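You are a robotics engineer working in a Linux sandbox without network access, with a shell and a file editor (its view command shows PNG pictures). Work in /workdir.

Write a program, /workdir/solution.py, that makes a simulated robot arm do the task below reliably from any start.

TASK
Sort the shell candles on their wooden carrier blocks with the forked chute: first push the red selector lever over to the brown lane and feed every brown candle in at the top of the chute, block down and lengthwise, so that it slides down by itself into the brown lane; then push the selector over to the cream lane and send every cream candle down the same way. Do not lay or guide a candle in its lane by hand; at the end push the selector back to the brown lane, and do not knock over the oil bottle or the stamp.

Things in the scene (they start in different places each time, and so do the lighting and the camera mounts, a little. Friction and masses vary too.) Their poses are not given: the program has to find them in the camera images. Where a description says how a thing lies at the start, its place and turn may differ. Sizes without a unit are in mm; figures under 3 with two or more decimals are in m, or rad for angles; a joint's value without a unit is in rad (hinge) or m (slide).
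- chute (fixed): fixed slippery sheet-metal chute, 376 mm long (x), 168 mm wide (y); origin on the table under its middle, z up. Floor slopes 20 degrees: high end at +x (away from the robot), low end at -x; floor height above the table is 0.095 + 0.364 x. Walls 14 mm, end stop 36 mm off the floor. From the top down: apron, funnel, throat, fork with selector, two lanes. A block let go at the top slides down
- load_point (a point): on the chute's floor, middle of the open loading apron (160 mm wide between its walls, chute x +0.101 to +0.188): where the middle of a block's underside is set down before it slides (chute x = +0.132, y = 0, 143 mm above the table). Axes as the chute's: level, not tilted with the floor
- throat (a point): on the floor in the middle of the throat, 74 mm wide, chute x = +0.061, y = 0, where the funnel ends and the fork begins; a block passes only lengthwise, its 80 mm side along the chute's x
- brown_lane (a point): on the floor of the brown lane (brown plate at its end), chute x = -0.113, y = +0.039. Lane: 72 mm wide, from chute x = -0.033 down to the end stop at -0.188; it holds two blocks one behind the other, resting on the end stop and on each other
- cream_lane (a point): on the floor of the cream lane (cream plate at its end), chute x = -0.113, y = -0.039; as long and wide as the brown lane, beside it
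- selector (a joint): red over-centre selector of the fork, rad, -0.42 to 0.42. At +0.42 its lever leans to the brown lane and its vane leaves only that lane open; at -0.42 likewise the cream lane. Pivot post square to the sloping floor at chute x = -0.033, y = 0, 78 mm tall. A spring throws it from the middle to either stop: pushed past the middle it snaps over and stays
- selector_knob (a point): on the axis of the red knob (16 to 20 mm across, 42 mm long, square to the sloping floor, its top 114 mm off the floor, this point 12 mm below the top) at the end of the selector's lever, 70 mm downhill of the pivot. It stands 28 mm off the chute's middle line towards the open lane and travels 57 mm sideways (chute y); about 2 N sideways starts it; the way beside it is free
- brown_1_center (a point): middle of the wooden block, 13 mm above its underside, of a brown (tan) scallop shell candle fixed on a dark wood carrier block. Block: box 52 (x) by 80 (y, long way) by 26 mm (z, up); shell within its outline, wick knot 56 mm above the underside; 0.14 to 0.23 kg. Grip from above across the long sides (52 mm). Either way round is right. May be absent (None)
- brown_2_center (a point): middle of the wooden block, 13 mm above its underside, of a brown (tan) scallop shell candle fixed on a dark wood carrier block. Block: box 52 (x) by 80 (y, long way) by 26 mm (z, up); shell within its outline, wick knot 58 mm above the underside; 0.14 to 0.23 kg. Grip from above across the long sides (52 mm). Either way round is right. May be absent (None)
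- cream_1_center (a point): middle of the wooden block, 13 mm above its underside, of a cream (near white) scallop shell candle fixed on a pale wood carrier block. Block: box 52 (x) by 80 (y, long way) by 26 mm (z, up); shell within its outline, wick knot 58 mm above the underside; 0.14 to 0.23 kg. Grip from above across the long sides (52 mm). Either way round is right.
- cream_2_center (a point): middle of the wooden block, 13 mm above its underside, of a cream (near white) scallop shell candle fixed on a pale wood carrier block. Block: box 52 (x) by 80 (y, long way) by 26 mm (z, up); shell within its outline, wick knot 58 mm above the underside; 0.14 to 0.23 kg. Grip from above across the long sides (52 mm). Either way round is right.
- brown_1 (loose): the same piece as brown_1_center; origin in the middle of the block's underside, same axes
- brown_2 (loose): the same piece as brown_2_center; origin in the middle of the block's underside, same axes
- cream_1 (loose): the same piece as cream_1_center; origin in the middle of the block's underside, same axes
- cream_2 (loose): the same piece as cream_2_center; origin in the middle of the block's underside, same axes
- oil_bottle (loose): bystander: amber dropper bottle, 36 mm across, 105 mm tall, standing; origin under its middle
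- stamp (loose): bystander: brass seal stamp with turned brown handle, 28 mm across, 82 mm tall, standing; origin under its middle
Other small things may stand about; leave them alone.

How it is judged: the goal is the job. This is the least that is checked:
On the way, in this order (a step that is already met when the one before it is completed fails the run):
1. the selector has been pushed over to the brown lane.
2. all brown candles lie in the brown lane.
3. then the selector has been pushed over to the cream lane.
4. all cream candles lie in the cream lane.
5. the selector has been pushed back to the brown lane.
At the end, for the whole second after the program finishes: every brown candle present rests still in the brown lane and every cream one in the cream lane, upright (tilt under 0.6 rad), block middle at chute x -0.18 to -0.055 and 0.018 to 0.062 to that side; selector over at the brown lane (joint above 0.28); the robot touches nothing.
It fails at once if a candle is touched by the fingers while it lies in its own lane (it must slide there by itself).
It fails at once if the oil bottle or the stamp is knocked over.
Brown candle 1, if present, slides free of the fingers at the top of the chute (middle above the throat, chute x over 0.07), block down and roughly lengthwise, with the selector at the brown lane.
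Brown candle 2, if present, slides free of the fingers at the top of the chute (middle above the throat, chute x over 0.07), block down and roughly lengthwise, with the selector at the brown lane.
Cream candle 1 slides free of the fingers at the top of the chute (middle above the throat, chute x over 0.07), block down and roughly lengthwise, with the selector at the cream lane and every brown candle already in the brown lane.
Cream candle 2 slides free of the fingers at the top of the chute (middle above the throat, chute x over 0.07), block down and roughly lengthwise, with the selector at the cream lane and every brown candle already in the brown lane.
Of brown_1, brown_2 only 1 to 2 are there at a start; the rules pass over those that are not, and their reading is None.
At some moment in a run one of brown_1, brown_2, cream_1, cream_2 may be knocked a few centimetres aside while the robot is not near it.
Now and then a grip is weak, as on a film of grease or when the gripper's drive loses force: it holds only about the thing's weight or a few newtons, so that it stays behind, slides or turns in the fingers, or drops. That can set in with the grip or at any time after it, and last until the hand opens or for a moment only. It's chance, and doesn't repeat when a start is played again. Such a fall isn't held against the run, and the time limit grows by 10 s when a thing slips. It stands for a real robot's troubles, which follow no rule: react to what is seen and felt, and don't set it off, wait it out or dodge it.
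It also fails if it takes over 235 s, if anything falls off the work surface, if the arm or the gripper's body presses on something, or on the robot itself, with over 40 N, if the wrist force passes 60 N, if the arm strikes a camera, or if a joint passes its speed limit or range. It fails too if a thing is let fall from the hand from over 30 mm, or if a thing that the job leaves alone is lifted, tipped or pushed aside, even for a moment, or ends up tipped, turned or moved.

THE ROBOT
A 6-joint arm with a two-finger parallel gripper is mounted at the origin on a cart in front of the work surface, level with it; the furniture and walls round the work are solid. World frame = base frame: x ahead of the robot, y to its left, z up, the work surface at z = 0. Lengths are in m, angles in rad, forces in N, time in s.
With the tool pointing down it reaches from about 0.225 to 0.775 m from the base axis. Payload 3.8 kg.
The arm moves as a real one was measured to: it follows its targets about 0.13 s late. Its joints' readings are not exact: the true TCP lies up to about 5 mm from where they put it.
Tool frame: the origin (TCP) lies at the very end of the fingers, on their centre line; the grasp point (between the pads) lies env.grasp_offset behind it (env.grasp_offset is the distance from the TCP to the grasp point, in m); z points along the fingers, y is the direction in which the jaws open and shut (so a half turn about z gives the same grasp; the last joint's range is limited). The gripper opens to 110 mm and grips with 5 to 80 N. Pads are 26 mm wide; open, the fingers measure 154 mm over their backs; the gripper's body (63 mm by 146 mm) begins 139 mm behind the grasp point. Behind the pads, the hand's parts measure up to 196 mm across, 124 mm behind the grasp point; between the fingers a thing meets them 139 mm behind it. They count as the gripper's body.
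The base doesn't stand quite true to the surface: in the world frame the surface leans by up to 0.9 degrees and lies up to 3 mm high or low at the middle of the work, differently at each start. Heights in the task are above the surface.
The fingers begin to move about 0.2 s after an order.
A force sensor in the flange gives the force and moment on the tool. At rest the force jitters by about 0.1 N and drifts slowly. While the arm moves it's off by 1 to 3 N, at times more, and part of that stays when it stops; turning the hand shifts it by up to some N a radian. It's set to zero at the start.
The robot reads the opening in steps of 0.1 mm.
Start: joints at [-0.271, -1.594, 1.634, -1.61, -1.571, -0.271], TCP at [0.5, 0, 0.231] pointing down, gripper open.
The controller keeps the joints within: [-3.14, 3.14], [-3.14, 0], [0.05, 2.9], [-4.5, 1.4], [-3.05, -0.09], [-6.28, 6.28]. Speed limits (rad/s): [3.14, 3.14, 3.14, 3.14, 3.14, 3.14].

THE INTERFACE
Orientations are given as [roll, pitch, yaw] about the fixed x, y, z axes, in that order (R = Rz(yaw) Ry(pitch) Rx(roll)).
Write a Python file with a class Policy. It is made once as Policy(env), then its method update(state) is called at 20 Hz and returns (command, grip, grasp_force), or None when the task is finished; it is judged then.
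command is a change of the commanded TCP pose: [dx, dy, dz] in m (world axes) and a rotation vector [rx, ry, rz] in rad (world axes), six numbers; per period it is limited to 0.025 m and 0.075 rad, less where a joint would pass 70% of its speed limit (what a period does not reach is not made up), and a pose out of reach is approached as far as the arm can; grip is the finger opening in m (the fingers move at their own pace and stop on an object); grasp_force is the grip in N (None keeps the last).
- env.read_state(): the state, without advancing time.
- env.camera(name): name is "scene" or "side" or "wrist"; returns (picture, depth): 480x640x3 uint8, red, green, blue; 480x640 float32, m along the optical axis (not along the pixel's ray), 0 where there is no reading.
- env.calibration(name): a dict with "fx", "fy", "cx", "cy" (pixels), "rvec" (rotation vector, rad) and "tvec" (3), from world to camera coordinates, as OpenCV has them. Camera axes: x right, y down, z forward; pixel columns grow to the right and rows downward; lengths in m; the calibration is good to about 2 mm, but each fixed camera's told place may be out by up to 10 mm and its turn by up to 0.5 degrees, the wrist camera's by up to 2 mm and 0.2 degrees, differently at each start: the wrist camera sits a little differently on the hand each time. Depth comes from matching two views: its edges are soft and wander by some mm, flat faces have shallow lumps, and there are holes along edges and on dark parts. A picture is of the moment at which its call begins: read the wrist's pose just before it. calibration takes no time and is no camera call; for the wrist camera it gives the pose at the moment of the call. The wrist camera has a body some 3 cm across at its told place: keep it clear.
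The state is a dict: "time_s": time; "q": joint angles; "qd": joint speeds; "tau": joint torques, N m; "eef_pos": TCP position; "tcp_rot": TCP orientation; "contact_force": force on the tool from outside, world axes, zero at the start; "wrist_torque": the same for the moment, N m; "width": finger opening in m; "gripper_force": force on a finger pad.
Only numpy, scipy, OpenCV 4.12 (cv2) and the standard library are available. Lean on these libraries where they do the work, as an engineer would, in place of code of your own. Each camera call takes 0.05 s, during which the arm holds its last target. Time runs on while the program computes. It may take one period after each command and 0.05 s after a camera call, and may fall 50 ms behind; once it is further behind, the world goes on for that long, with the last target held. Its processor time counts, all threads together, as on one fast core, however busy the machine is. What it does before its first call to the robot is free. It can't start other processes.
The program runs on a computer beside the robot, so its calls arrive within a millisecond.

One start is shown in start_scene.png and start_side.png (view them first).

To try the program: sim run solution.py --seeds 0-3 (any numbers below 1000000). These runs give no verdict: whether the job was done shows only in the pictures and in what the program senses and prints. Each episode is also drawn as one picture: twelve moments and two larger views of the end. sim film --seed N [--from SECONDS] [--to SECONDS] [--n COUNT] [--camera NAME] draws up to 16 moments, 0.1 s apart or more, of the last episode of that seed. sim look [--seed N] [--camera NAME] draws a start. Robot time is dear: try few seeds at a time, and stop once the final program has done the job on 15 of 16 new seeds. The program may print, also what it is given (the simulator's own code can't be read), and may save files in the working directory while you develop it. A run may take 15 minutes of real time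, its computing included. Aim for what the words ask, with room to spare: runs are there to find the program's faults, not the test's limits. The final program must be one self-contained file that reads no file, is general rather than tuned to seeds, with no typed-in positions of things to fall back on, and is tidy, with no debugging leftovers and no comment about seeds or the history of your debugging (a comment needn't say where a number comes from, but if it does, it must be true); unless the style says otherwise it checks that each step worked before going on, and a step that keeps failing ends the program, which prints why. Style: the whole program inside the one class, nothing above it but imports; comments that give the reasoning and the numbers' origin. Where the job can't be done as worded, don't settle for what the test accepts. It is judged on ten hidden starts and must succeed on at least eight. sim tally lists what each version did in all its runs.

View /workdir/start_scene.png

View /workdir/start_side.png

```bash
cd /workdir; ls -la; sim --help; sim run --help; sim look --help; sim film --help; nproc; python3 -c "import cv2,scipy,numpy;print(cv2.__version__,scipy.__version__,numpy.__version__)"; python3 -c "import matplotlib"
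```

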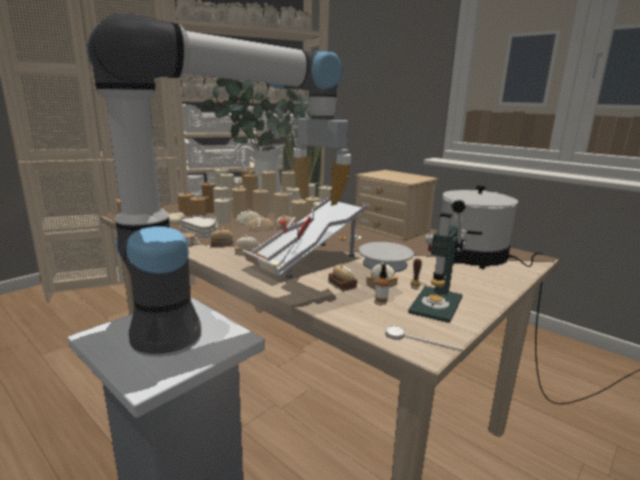

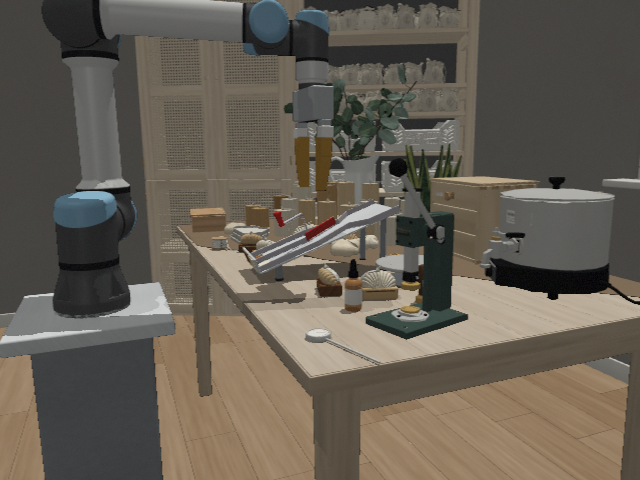

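```text
total 864
drwxr-xr-x  3 agent agent   4096 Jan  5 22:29 .
drwxr-xr-x 23 root  root    4096 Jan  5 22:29 ..
drwxr-xr-x  2 agent agent   4096 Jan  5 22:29 pics
-rw-r--r--  1 agent agent 450799 Jan  1  1970 start_scene.png
-rw-r--r--  1 agent agent 416625 Jan  1  1970 start_side.png
usage: sim [-h] {run,look,film,tally} ...

positional arguments:
  {run,look,film,tally}

options:
  -h, --help            show this help message and exit
usage: sim run [-h] [--seeds SEEDS] [--film] program

positional arguments:
  program

options:
  -h, --help     show this help message and exit
  --seeds SEEDS
  --film
usage: sim look [-h] [--seed SEED] [--camera CAMERA]

options:
  -h, --help       show this help message and exit
  --seed SEED
  --camera CAMERA
usage: sim film [-h] [--seed SEED] [--from START] [--to STOP] [--n N]
                [--camera CAMERA]

options:
  -h, --help       show this help message and exit
  --seed SEED
  --from START
  --to STOP
  --n N
  --camera CAMERA
4
4.12.0 1.16.1 2.3.5
Traceback (most recent call last):
  File "<string>", line 1, in <module>
    import matplotlib
ModuleNotFoundError: No module named 'matplotlib'
```

```bash
cd /workdir; for s in 0 1 2 3; do for c in wrist scene side; do sim look --seed $s --camera $c; done; done; ls pics
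```

```text
picture: /workdir/pics/look_1.png
picture: /workdir/pics/look_2.png
picture: /workdir/pics/look_3.png
picture: /workdir/pics/look_4.png
picture: /workdir/pics/look_5.png
picture: /workdir/pics/look_6.png
picture: /workdir/pics/look_7.png
picture: /workdir/pics/look_8.png
picture: /workdir/pics/look_9.png
picture: /workdir/pics/look_10.png
picture: /workdir/pics/look_11.png
picture: /workdir/pics/look_12.png
look_1.png
look_10.png
look_11.png
look_12.png
look_2.png
look_3.png
look_4.png
look_5.png
look_6.png
look_7.png
look_8.png
look_9.png
```

```bash
cd /workdir; python3 -c "
import cv2,numpy as np
im=[cv2.imread(f'pics/look_{i}.png') for i in range(1,13)]
print(im[0].shape)
cv2.imwrite('m.png',np.vstack([np.hstack(im[3*i:3*i+3]) for i in range(4)]))"
```

View /workdir/m.png

```text
(480, 640, 3)
```

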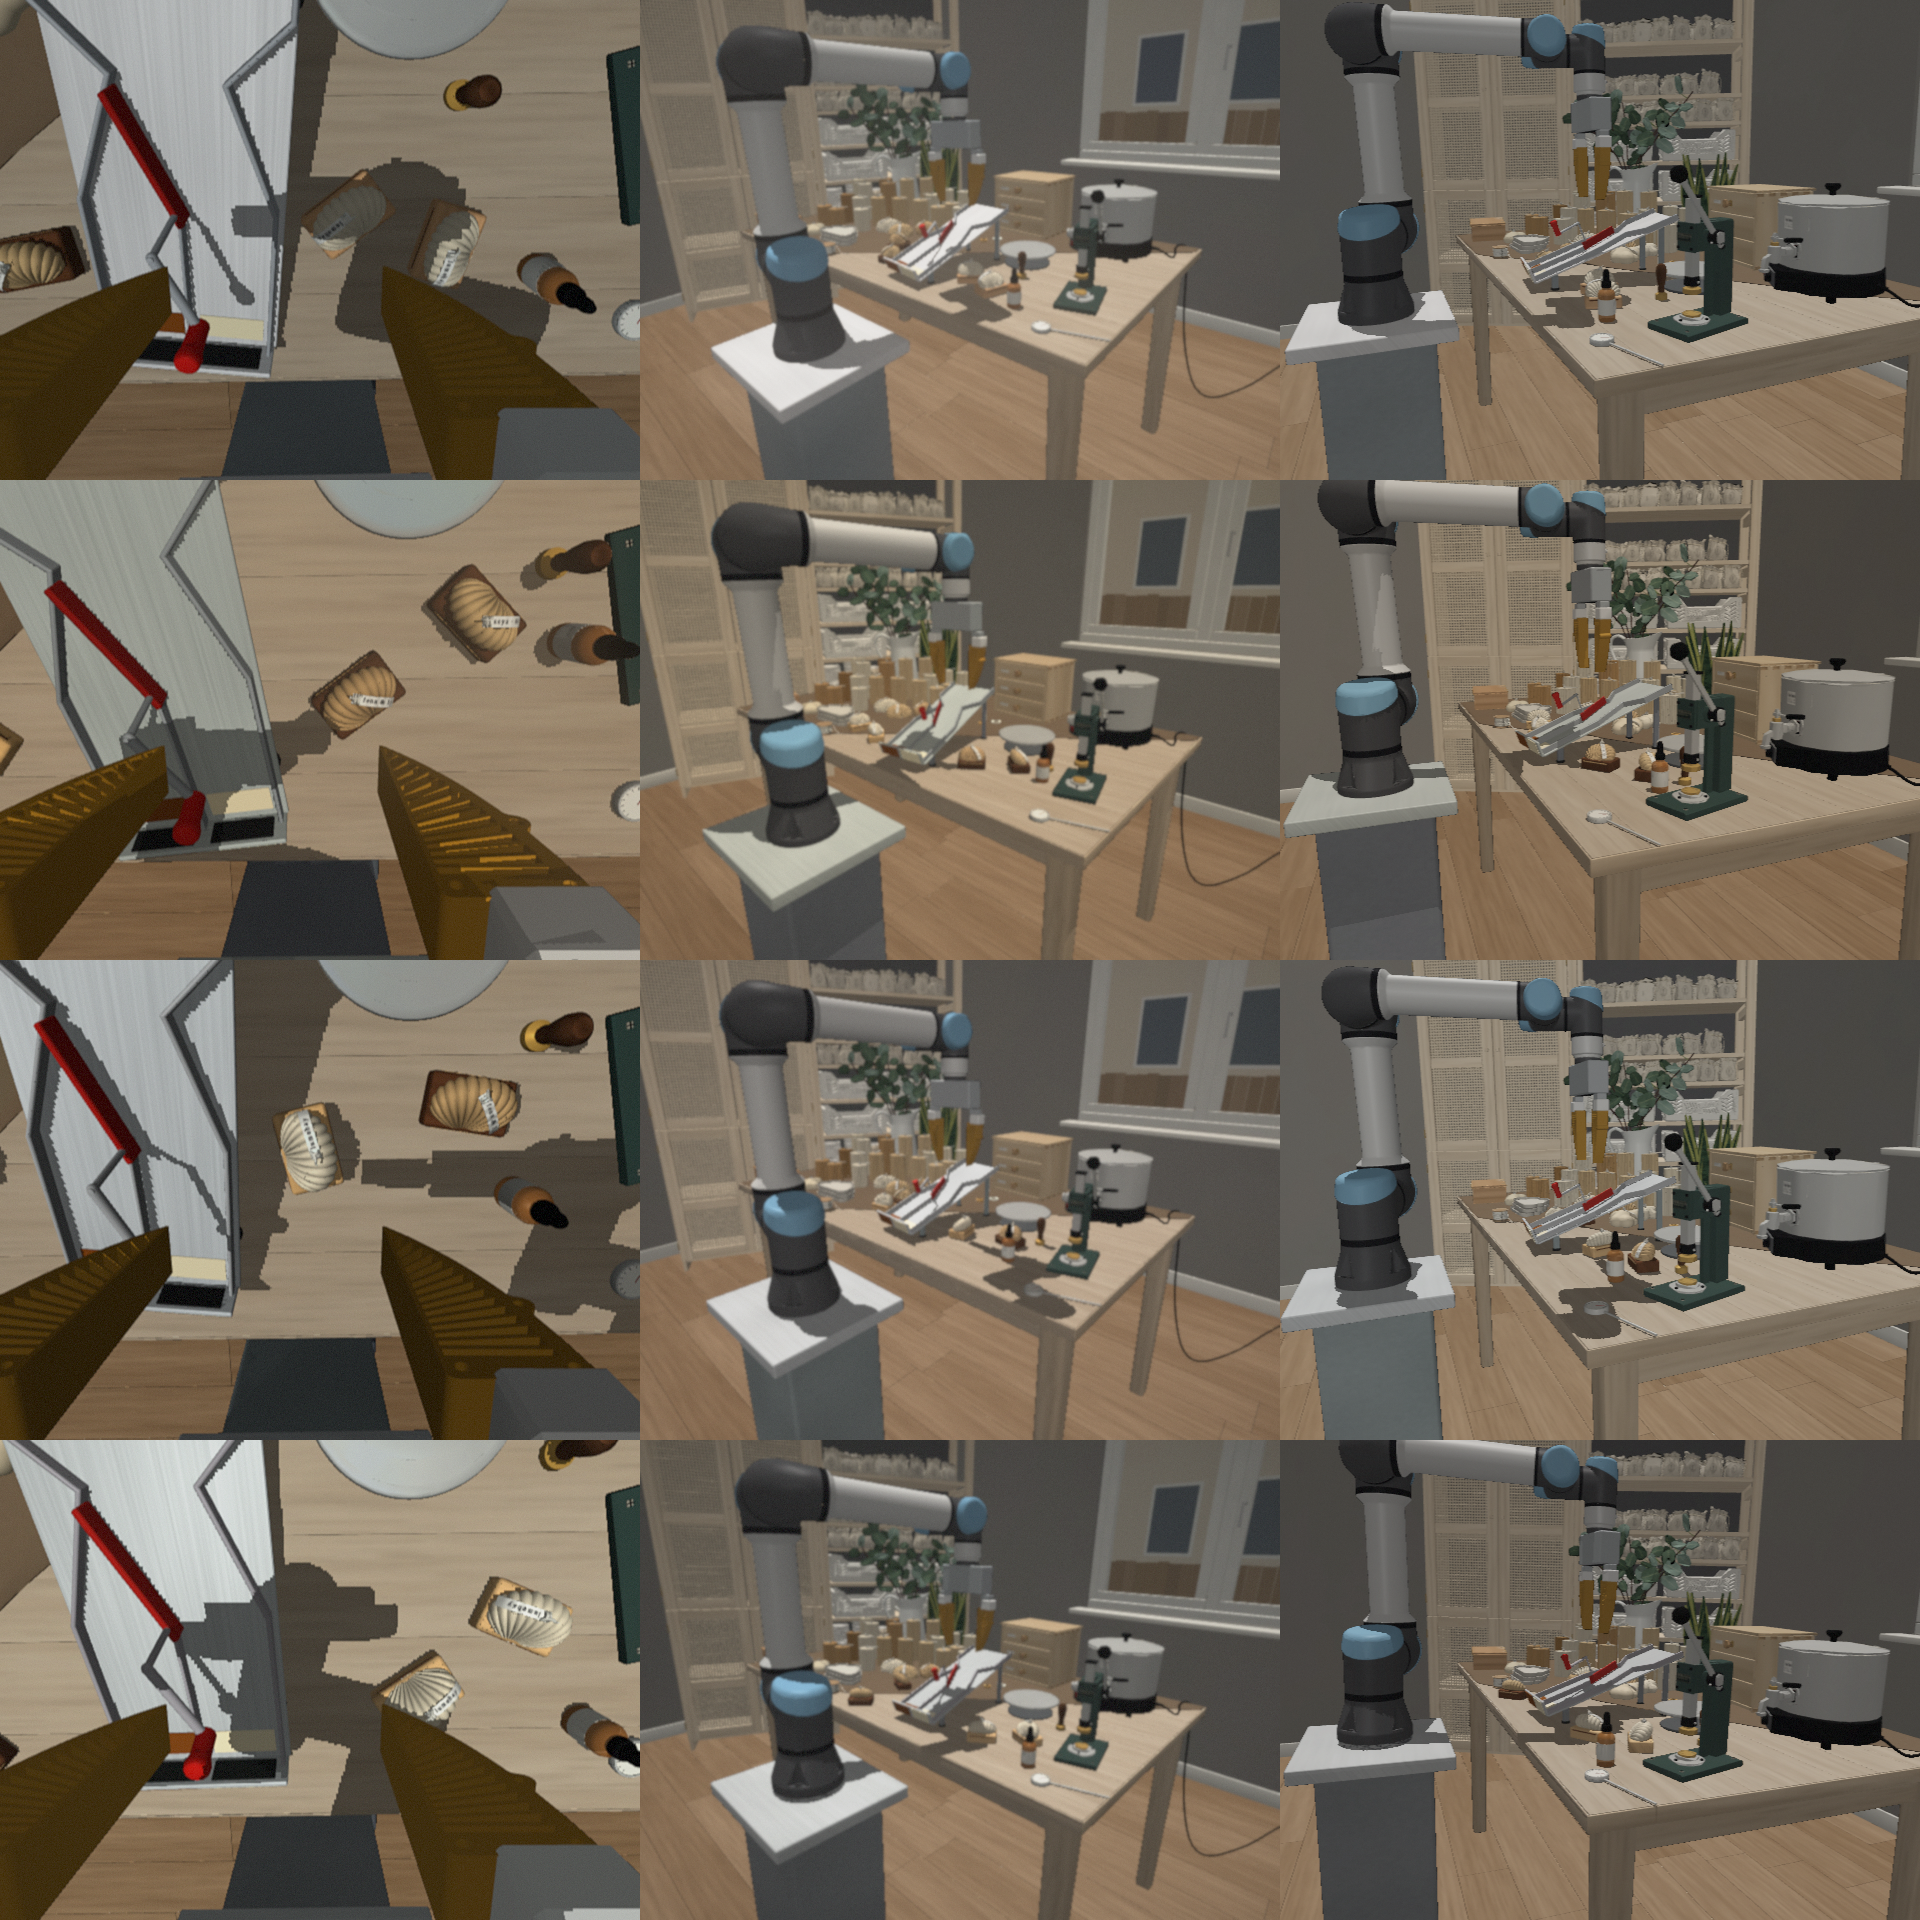

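```bash
cd /workdir; mkdir -p data; cat > survey.py <<'E'
import numpy as np, cv2, pickle, os, time
from scipy.spatial.transform import Rotation as Rot
class Policy:
    def __init__(s, env):
        s.env=env; st=env.read_state()
        print({k:v for k,v in st.items()}, env.grasp_offset)
        for c in ('wrist','scene','side'): print(c, env.calibration(c))
        s.p=np.array(st['eef_pos']); s.R=s.rot(st); s.g=s.run(); s.out=[]
    def rot(s,st):
        r=np.array(st['tcp_rot'])
        return Rot.from_euler('xyz',r) if r.size==3 else Rot.from_matrix(r.reshape(3,3))
    def update(s,st):
        s.st=st
        return next(s.g,None)
    def move(s,p,R):
        p0,R0=s.p.copy(),s.R; rv=(R*R0.inv()).as_rotvec()
        n=int(max(np.linalg.norm(p-p0)/0.25,np.linalg.norm(rv)/0.9,0.4)*20)
        for i in range(1,n+1):
            u=i/n; u=u*u*(3-2*u)
            pp=p0+(p-p0)*u; RR=Rot.from_rotvec(rv*u)*R0
            c=np.r_[pp-s.p,(RR*s.R.inv()).as_rotvec()]; s.p,s.R=pp,RR
            yield c,0.11,None
        for i in range(8): yield np.zeros(6),0.11,None
    def snap(s,c):
        st=s.env.read_state(); cal=s.env.calibration(c); im,d=s.env.camera(c)
        s.out.append(dict(name=c,st=st,cal=cal,im=im,d=d))
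        print(c,s.p,st['eef_pos'],st['contact_force'],st['time_s'])
    def run(s):
        R=s.R
        for c in ('scene','side','wrist'): s.snap(c)
        for p in ([.47,0,.36],[.47,-.15,.33],[.47,.12,.36],[.47,.3,.33]):
            yield from s.move(np.array(p),R); s.snap('wrist')
        pickle.dump(s.out,open('data/sv_%d.pkl'%int(s.out[0]['im'].astype(np.int64).sum()%100000),'wb'))
E
time sim run survey.py --seeds 0-3; ls -ltr data
```

```text
seed 0: ran (6.1 s)
  peaks (forces smoothed over 0.04 s; joint_speed as a share of its limit): {'wrist_N': 2.8, 'joint_speed': 0.29}
  printed:
    {'time_s': 0.0, 'q': array([-0.271308, -1.594296,  1.633812, -1.610304, -1.5708  , -0.271308]), 'qd': array([ 3.23709342e-04, -4.18361323e-04, -4.27630574e-04, -3.20755867e-04,
           -4.71312701e-04,  4.32112125e-05]), 'tau': array([-2.23082120e-01, -2.33944645e+01, -2.45536724e+01, -2.81562347e+00,
           -2.55003134e-02,  3.88971108e-03]), 'eef_pos': array([4.99995081e-01, 4.31201883e-06, 2.31095582e-01]), 'tcp_rot': array([-3.14159135e+00, -9.00659955e-06, -3.14159265e+00]), 'contact_force': array([0., 0., 0.]), 'wrist_torque': array([-3.13594830e-05, -4.41237944e-04,  2.66909421e-04]), 'gripper_force': 0.0, 'width': 0.11046} 0.0189
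    wrist {'fx': 450.2515380373131, 'fy': 450.2515380373131, 'cx': 318.5063267236322, 'cy': 237.9029036086201, 'rvec': array([-2.08580096,  2.08551753,  0.26740622]), 'tvec': array([-0.02230957,  0.45149433,  0.58500677])}
    scene {'fx': 420.278069391156, 'fy': 420.278069391156, 'cx': 316.3076754377681, 'cy': 238.77652929004807, 'rvec': array([ 1.71712645, -0.80816036,  0.54692673]), 'tvec': array([-0.32499725,  0.24023648,  0.93214494])}
    side {'fx': 524.0189253407682, 'fy': 524.0189253407682, 'cx': 317.9478047593923, 'cy': 238.54489534895953, 'rvec': array([ 1.69200885, -0.35288768,  0.25953051]), 'tvec': array([-0.47130685,  0.16308528,  1.12040472])}
    scene [4.99995081e-01 4.31201883e-06 2.31095582e-01] [4.99995081e-01 4.31201883e-06 2.31095582e-01] [0. 0. 0.] 0.0
    side [4.99995081e-01 4.31201883e-06 2.31095582e-01] [4.99998419e-01 3.38365309e-06 2.31107263e-01] [-0.04994806 -0.00952806 -0.00653222] 0.05
    wrist [4.99995081e-01 4.31201883e-06 2.31095582e-01] [4.99999206e-01 9.16462658e-06 2.31101482e-01] [-0.01122638 -0.12295339  0.05384901] 0.1
    wrist [0.47 0.   0.36] [ 4.70042602e-01 -7.67388006e-06  3.59974588e-01] [ 0.05621593 -0.04276215 -0.35591457] 1.05
    wrist [ 0.47 -0.15  0.33] [ 0.46999861 -0.14997129  0.33000396] [ 0.07490228  0.54464627 -0.35812972] 2.1
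    wrist [0.47 0.12 0.36] [0.47000427 0.11998829 0.36000104] [-0.65600999  0.05419741 -0.2173809 ] 3.6
    wrist [0.47 0.3  0.33] [0.46999763 0.29998265 0.33000151] [-0.20845709 -0.35655286  0.24025619] 4.75
seed 1: ran (6.1 s)
  peaks (forces smoothed over 0.04 s; joint_speed as a share of its limit): {'wrist_N': 2.79, 'joint_speed': 0.29}
  printed:
    {'time_s': 0.0, 'q': array([-0.271296, -1.594296,  1.6338  , -1.610304, -1.5708  , -0.271296]), 'qd': array([-2.30728195e-04,  5.65838106e-05, -9.78814933e-04, -3.13280810e-05,
            4.43805736e-04,  9.32055531e-04]), 'tau': array([-9.16647425e-02, -2.30097971e+01, -2.45820163e+01, -2.83803175e+00,
            1.66426792e-02,  9.01600200e-03]), 'eef_pos': array([4.99999206e-01, 9.16462658e-06, 2.31101482e-01]), 'tcp_rot': array([-3.14158813e+00,  2.55450898e-06,  3.14159265e+00]), 'contact_force': array([0., 0., 0.]), 'wrist_torque': array([0.0051142 , 0.00340927, 0.00192709]), 'gripper_force': 0.0, 'width': 0.11046} 0.0189
    wrist {'fx': 450.2515380373131, 'fy': 450.2515380373131, 'cx': 318.5063267236322, 'cy': 237.9029036086201, 'rvec': array([-2.08580107,  2.08551721,  0.26740642]), 'tvec': array([-0.0223093 ,  0.45149394,  0.58500806])}
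    scene {'fx': 420.278069391156, 'fy': 420.278069391156, 'cx': 316.3076754377681, 'cy': 238.77652929004807, 'rvec': array([ 1.74497317, -0.79209334,  0.56387471]), 'tvec': array([-0.33166347,  0.24031072,  0.90699143])}
    side {'fx': 524.0189253407682, 'fy': 524.0189253407682, 'cx': 317.9478047593923, 'cy': 238.54489534895953, 'rvec': array([ 1.74143474, -0.34948309,  0.25238714]), 'tvec': array([-0.48089737,  0.14571177,  1.12298415])}
    scene [4.99999206e-01 9.16462658e-06 2.31101482e-01] [4.99999206e-01 9.16462658e-06 2.31101482e-01] [0. 0. 0.] 0.0
    side [4.99999206e-01 9.16462658e-06 2.31101482e-01] [4.99999206e-01 9.16462658e-06 2.31101482e-01] [-0.01805471  0.02716949  0.17634008] 0.05
    wrist [4.99999206e-01 9.16462658e-06 2.31101482e-01] [4.99999206e-01 9.16462658e-06 2.31101482e-01] [ 0.21247911 -0.02205216  0.04609898] 0.1
    wrist [0.47 0.   0.36] [ 4.70037865e-01 -1.61783291e-05  3.59969793e-01] [ 0.03574113  0.30339889 -0.06722758] 1.05
    wrist [ 0.47 -0.15  0.33] [ 0.46999326 -0.14998142  0.32999357] [0.23070851 0.46547418 0.62316637] 2.1
    wrist [0.47 0.12 0.36] [0.46999961 0.11998283 0.36000202] [ 0.16106514  0.24898365 -0.18692183] 3.6
    wrist [0.47 0.3  0.33] [0.46999195 0.29998073 0.32998727] [0.14793354 0.19829941 0.07808442] 4.75
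seed 2: ran (6.1 s)
  peaks (forces smoothed over 0.04 s; joint_speed as a share of its limit): {'wrist_N': 2.78, 'joint_speed': 0.29}
  printed:
    {'time_s': 0.0, 'q': array([-0.271296, -1.594296,  1.6338  , -1.610304, -1.5708  , -0.271296]), 'qd': array([-0.0001625 , -0.00033171,  0.0006445 ,  0.00037697,  0.00088154,
           -0.00079977]), 'tau': array([-2.50428780e-01, -2.35106997e+01, -2.45453783e+01, -2.80940824e+00,
           -3.19311553e-02, -6.94075805e-03]), 'eef_pos': array([4.99999206e-01, 9.16462658e-06, 2.31101482e-01]), 'tcp_rot': array([-3.14158813e+00,  2.55450898e-06,  3.14159265e+00]), 'contact_force': array([0., 0., 0.]), 'wrist_torque': array([-7.85087520e-05,  7.42981334e-04,  5.60277359e-04]), 'gripper_force': 0.0, 'width': 0.11046} 0.0189
    wrist {'fx': 450.2515380373131, 'fy': 450.2515380373131, 'cx': 318.5063267236322, 'cy': 237.9029036086201, 'rvec': array([-2.08580074,  2.08551766,  0.26740592]), 'tvec': array([-0.02230734,  0.45149234,  0.58500835])}
    scene {'fx': 420.278069391156, 'fy': 420.278069391156, 'cx': 316.3076754377681, 'cy': 238.77652929004807, 'rvec': array([ 1.7360224 , -0.78082414,  0.57351767]), 'tvec': array([-0.32973893,  0.22232575,  0.93481433])}
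    side {'fx': 524.0189253407682, 'fy': 524.0189253407682, 'cx': 317.9478047593923, 'cy': 238.54489534895953, 'rvec': array([ 1.69144309, -0.3320007 ,  0.25963891]), 'tvec': array([-0.48062527,  0.17577849,  1.11783546])}
    scene [4.99999206e-01 9.16462658e-06 2.31101482e-01] [4.99999206e-01 9.16462658e-06 2.31101482e-01] [0. 0. 0.] 0.0
    side [4.99999206e-01 9.16462658e-06 2.31101482e-01] [4.99999206e-01 9.16462658e-06 2.31101482e-01] [-0.00611318  0.06019075 -0.11194506] 0.05
    wrist [4.99999206e-01 9.16462658e-06 2.31101482e-01] [4.99994473e-01 1.04811710e-05 2.31106063e-01] [ 0.06423403 -0.07162174 -0.18024565] 0.1
    wrist [0.47 0.   0.36] [ 4.70042958e-01 -1.34203434e-05  3.59970993e-01] [ 0.17522653 -0.34020591 -0.19758478] 1.05
    wrist [ 0.47 -0.15  0.33] [ 0.46999584 -0.14998313  0.32999937] [ 0.24585111 -0.03326116  0.02986654] 2.1
    wrist [0.47 0.12 0.36] [0.4699978  0.11998848 0.35999073] [ 0.30342809 -0.53963503  0.2411034 ] 3.6
    wrist [0.47 0.3  0.33] [0.46999483 0.29998171 0.32999305] [-0.04555785 -0.24147468  0.24663233] 4.75
seed 3: ran (6.1 s)
  peaks (forces smoothed over 0.04 s; joint_speed as a share of its limit): {'wrist_N': 2.79, 'joint_speed': 0.29}
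  printed:
    {'time_s': 0.0, 'q': array([-0.271296, -1.594296,  1.6338  , -1.610304, -1.570788, -0.271296]), 'qd': array([-0.00036937,  0.00038718,  0.00014877,  0.00041581, -0.00067591,
           -0.00049732]), 'tau': array([ 2.64639167e-02, -2.40983092e+01, -2.44970268e+01, -2.76268135e+00,
           -2.05978943e-02, -1.38831602e-03]), 'eef_pos': array([5.00000303e-01, 1.31104276e-05, 2.31101482e-01]), 'tcp_rot': array([3.14158562e+00, 5.77027209e-06, 3.14159265e+00]), 'contact_force': array([0., 0., 0.]), 'wrist_torque': array([-0.00402612,  0.0006306 ,  0.00306922]), 'gripper_force': 0.0, 'width': 0.11046} 0.0189
    wrist {'fx': 450.2515380373131, 'fy': 450.2515380373131, 'cx': 318.5063267236322, 'cy': 237.9029036086201, 'rvec': array([-2.08580118,  2.08551737,  0.26740613]), 'tvec': array([-0.0223089 ,  0.4514937 ,  0.58500755])}
    scene {'fx': 420.278069391156, 'fy': 420.278069391156, 'cx': 316.3076754377681, 'cy': 238.77652929004807, 'rvec': array([ 1.75063028, -0.73324754,  0.595888  ]), 'tvec': array([-0.32116314,  0.21696099,  0.92200755])}
    side {'fx': 524.0189253407682, 'fy': 524.0189253407682, 'cx': 317.9478047593923, 'cy': 238.54489534895953, 'rvec': array([ 1.728545  , -0.30008962,  0.31648944]), 'tvec': array([-0.4830487 ,  0.11221024,  1.12142742])}
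    scene [5.00000303e-01 1.31104276e-05 2.31101482e-01] [5.00000303e-01 1.31104276e-05 2.31101482e-01] [0. 0. 0.] 0.0
    side [5.00000303e-01 1.31104276e-05 2.31101482e-01] [4.99999206e-01 9.16462658e-06 2.31101482e-01] [ 0.06025161 -0.07345139  0.24494723] 0.05
    wrist [5.00000303e-01 1.31104276e-05 2.31101482e-01] [4.99994473e-01 4.48123728e-06 2.31106063e-01] [-0.10165881  0.00920047 -0.07391874] 0.1
    wrist [0.47 0.   0.36] [ 4.70039032e-01 -1.78931801e-05  3.59969793e-01] [ 0.07277339 -0.042529   -1.06859863] 1.05
    wrist [ 0.47 -0.15  0.33] [ 0.46999584 -0.14998313  0.32999937] [-0.14638997 -0.18818973 -0.65001653] 2.1
    wrist [0.47 0.12 0.36] [0.46999687 0.11998291 0.35999632] [-0.43597902 -0.49019305 -0.54683926] 3.6
    wrist [0.47 0.3  0.33] [0.46999167 0.29997378 0.32998607] [-0.09684049 -0.41095268 -0.17583565] 4.75
seed 0 drawn, picture: /workdir/pics/film_4_0.png
seed 1 drawn, picture: /workdir/pics/film_4_1.png
seed 2 drawn, picture: /workdir/pics/film_4_2.png
seed 3 drawn, picture: /workdir/pics/film_4_3.png
4 run
total 58832
-rw-r--r-- 1 agent agent 15058524 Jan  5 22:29 sv_10419.pkl
-rw-r--r-- 1 agent agent 15058524 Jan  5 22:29 sv_49993.pkl
-rw-r--r-- 1 agent agent 15058524 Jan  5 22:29 sv_55613.pkl
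-rw-r--r-- 1 agent agent 15058524 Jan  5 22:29 sv_94102.pkl

real	0m14.575s
user	0m0.022s
sys	0m0.004s
```

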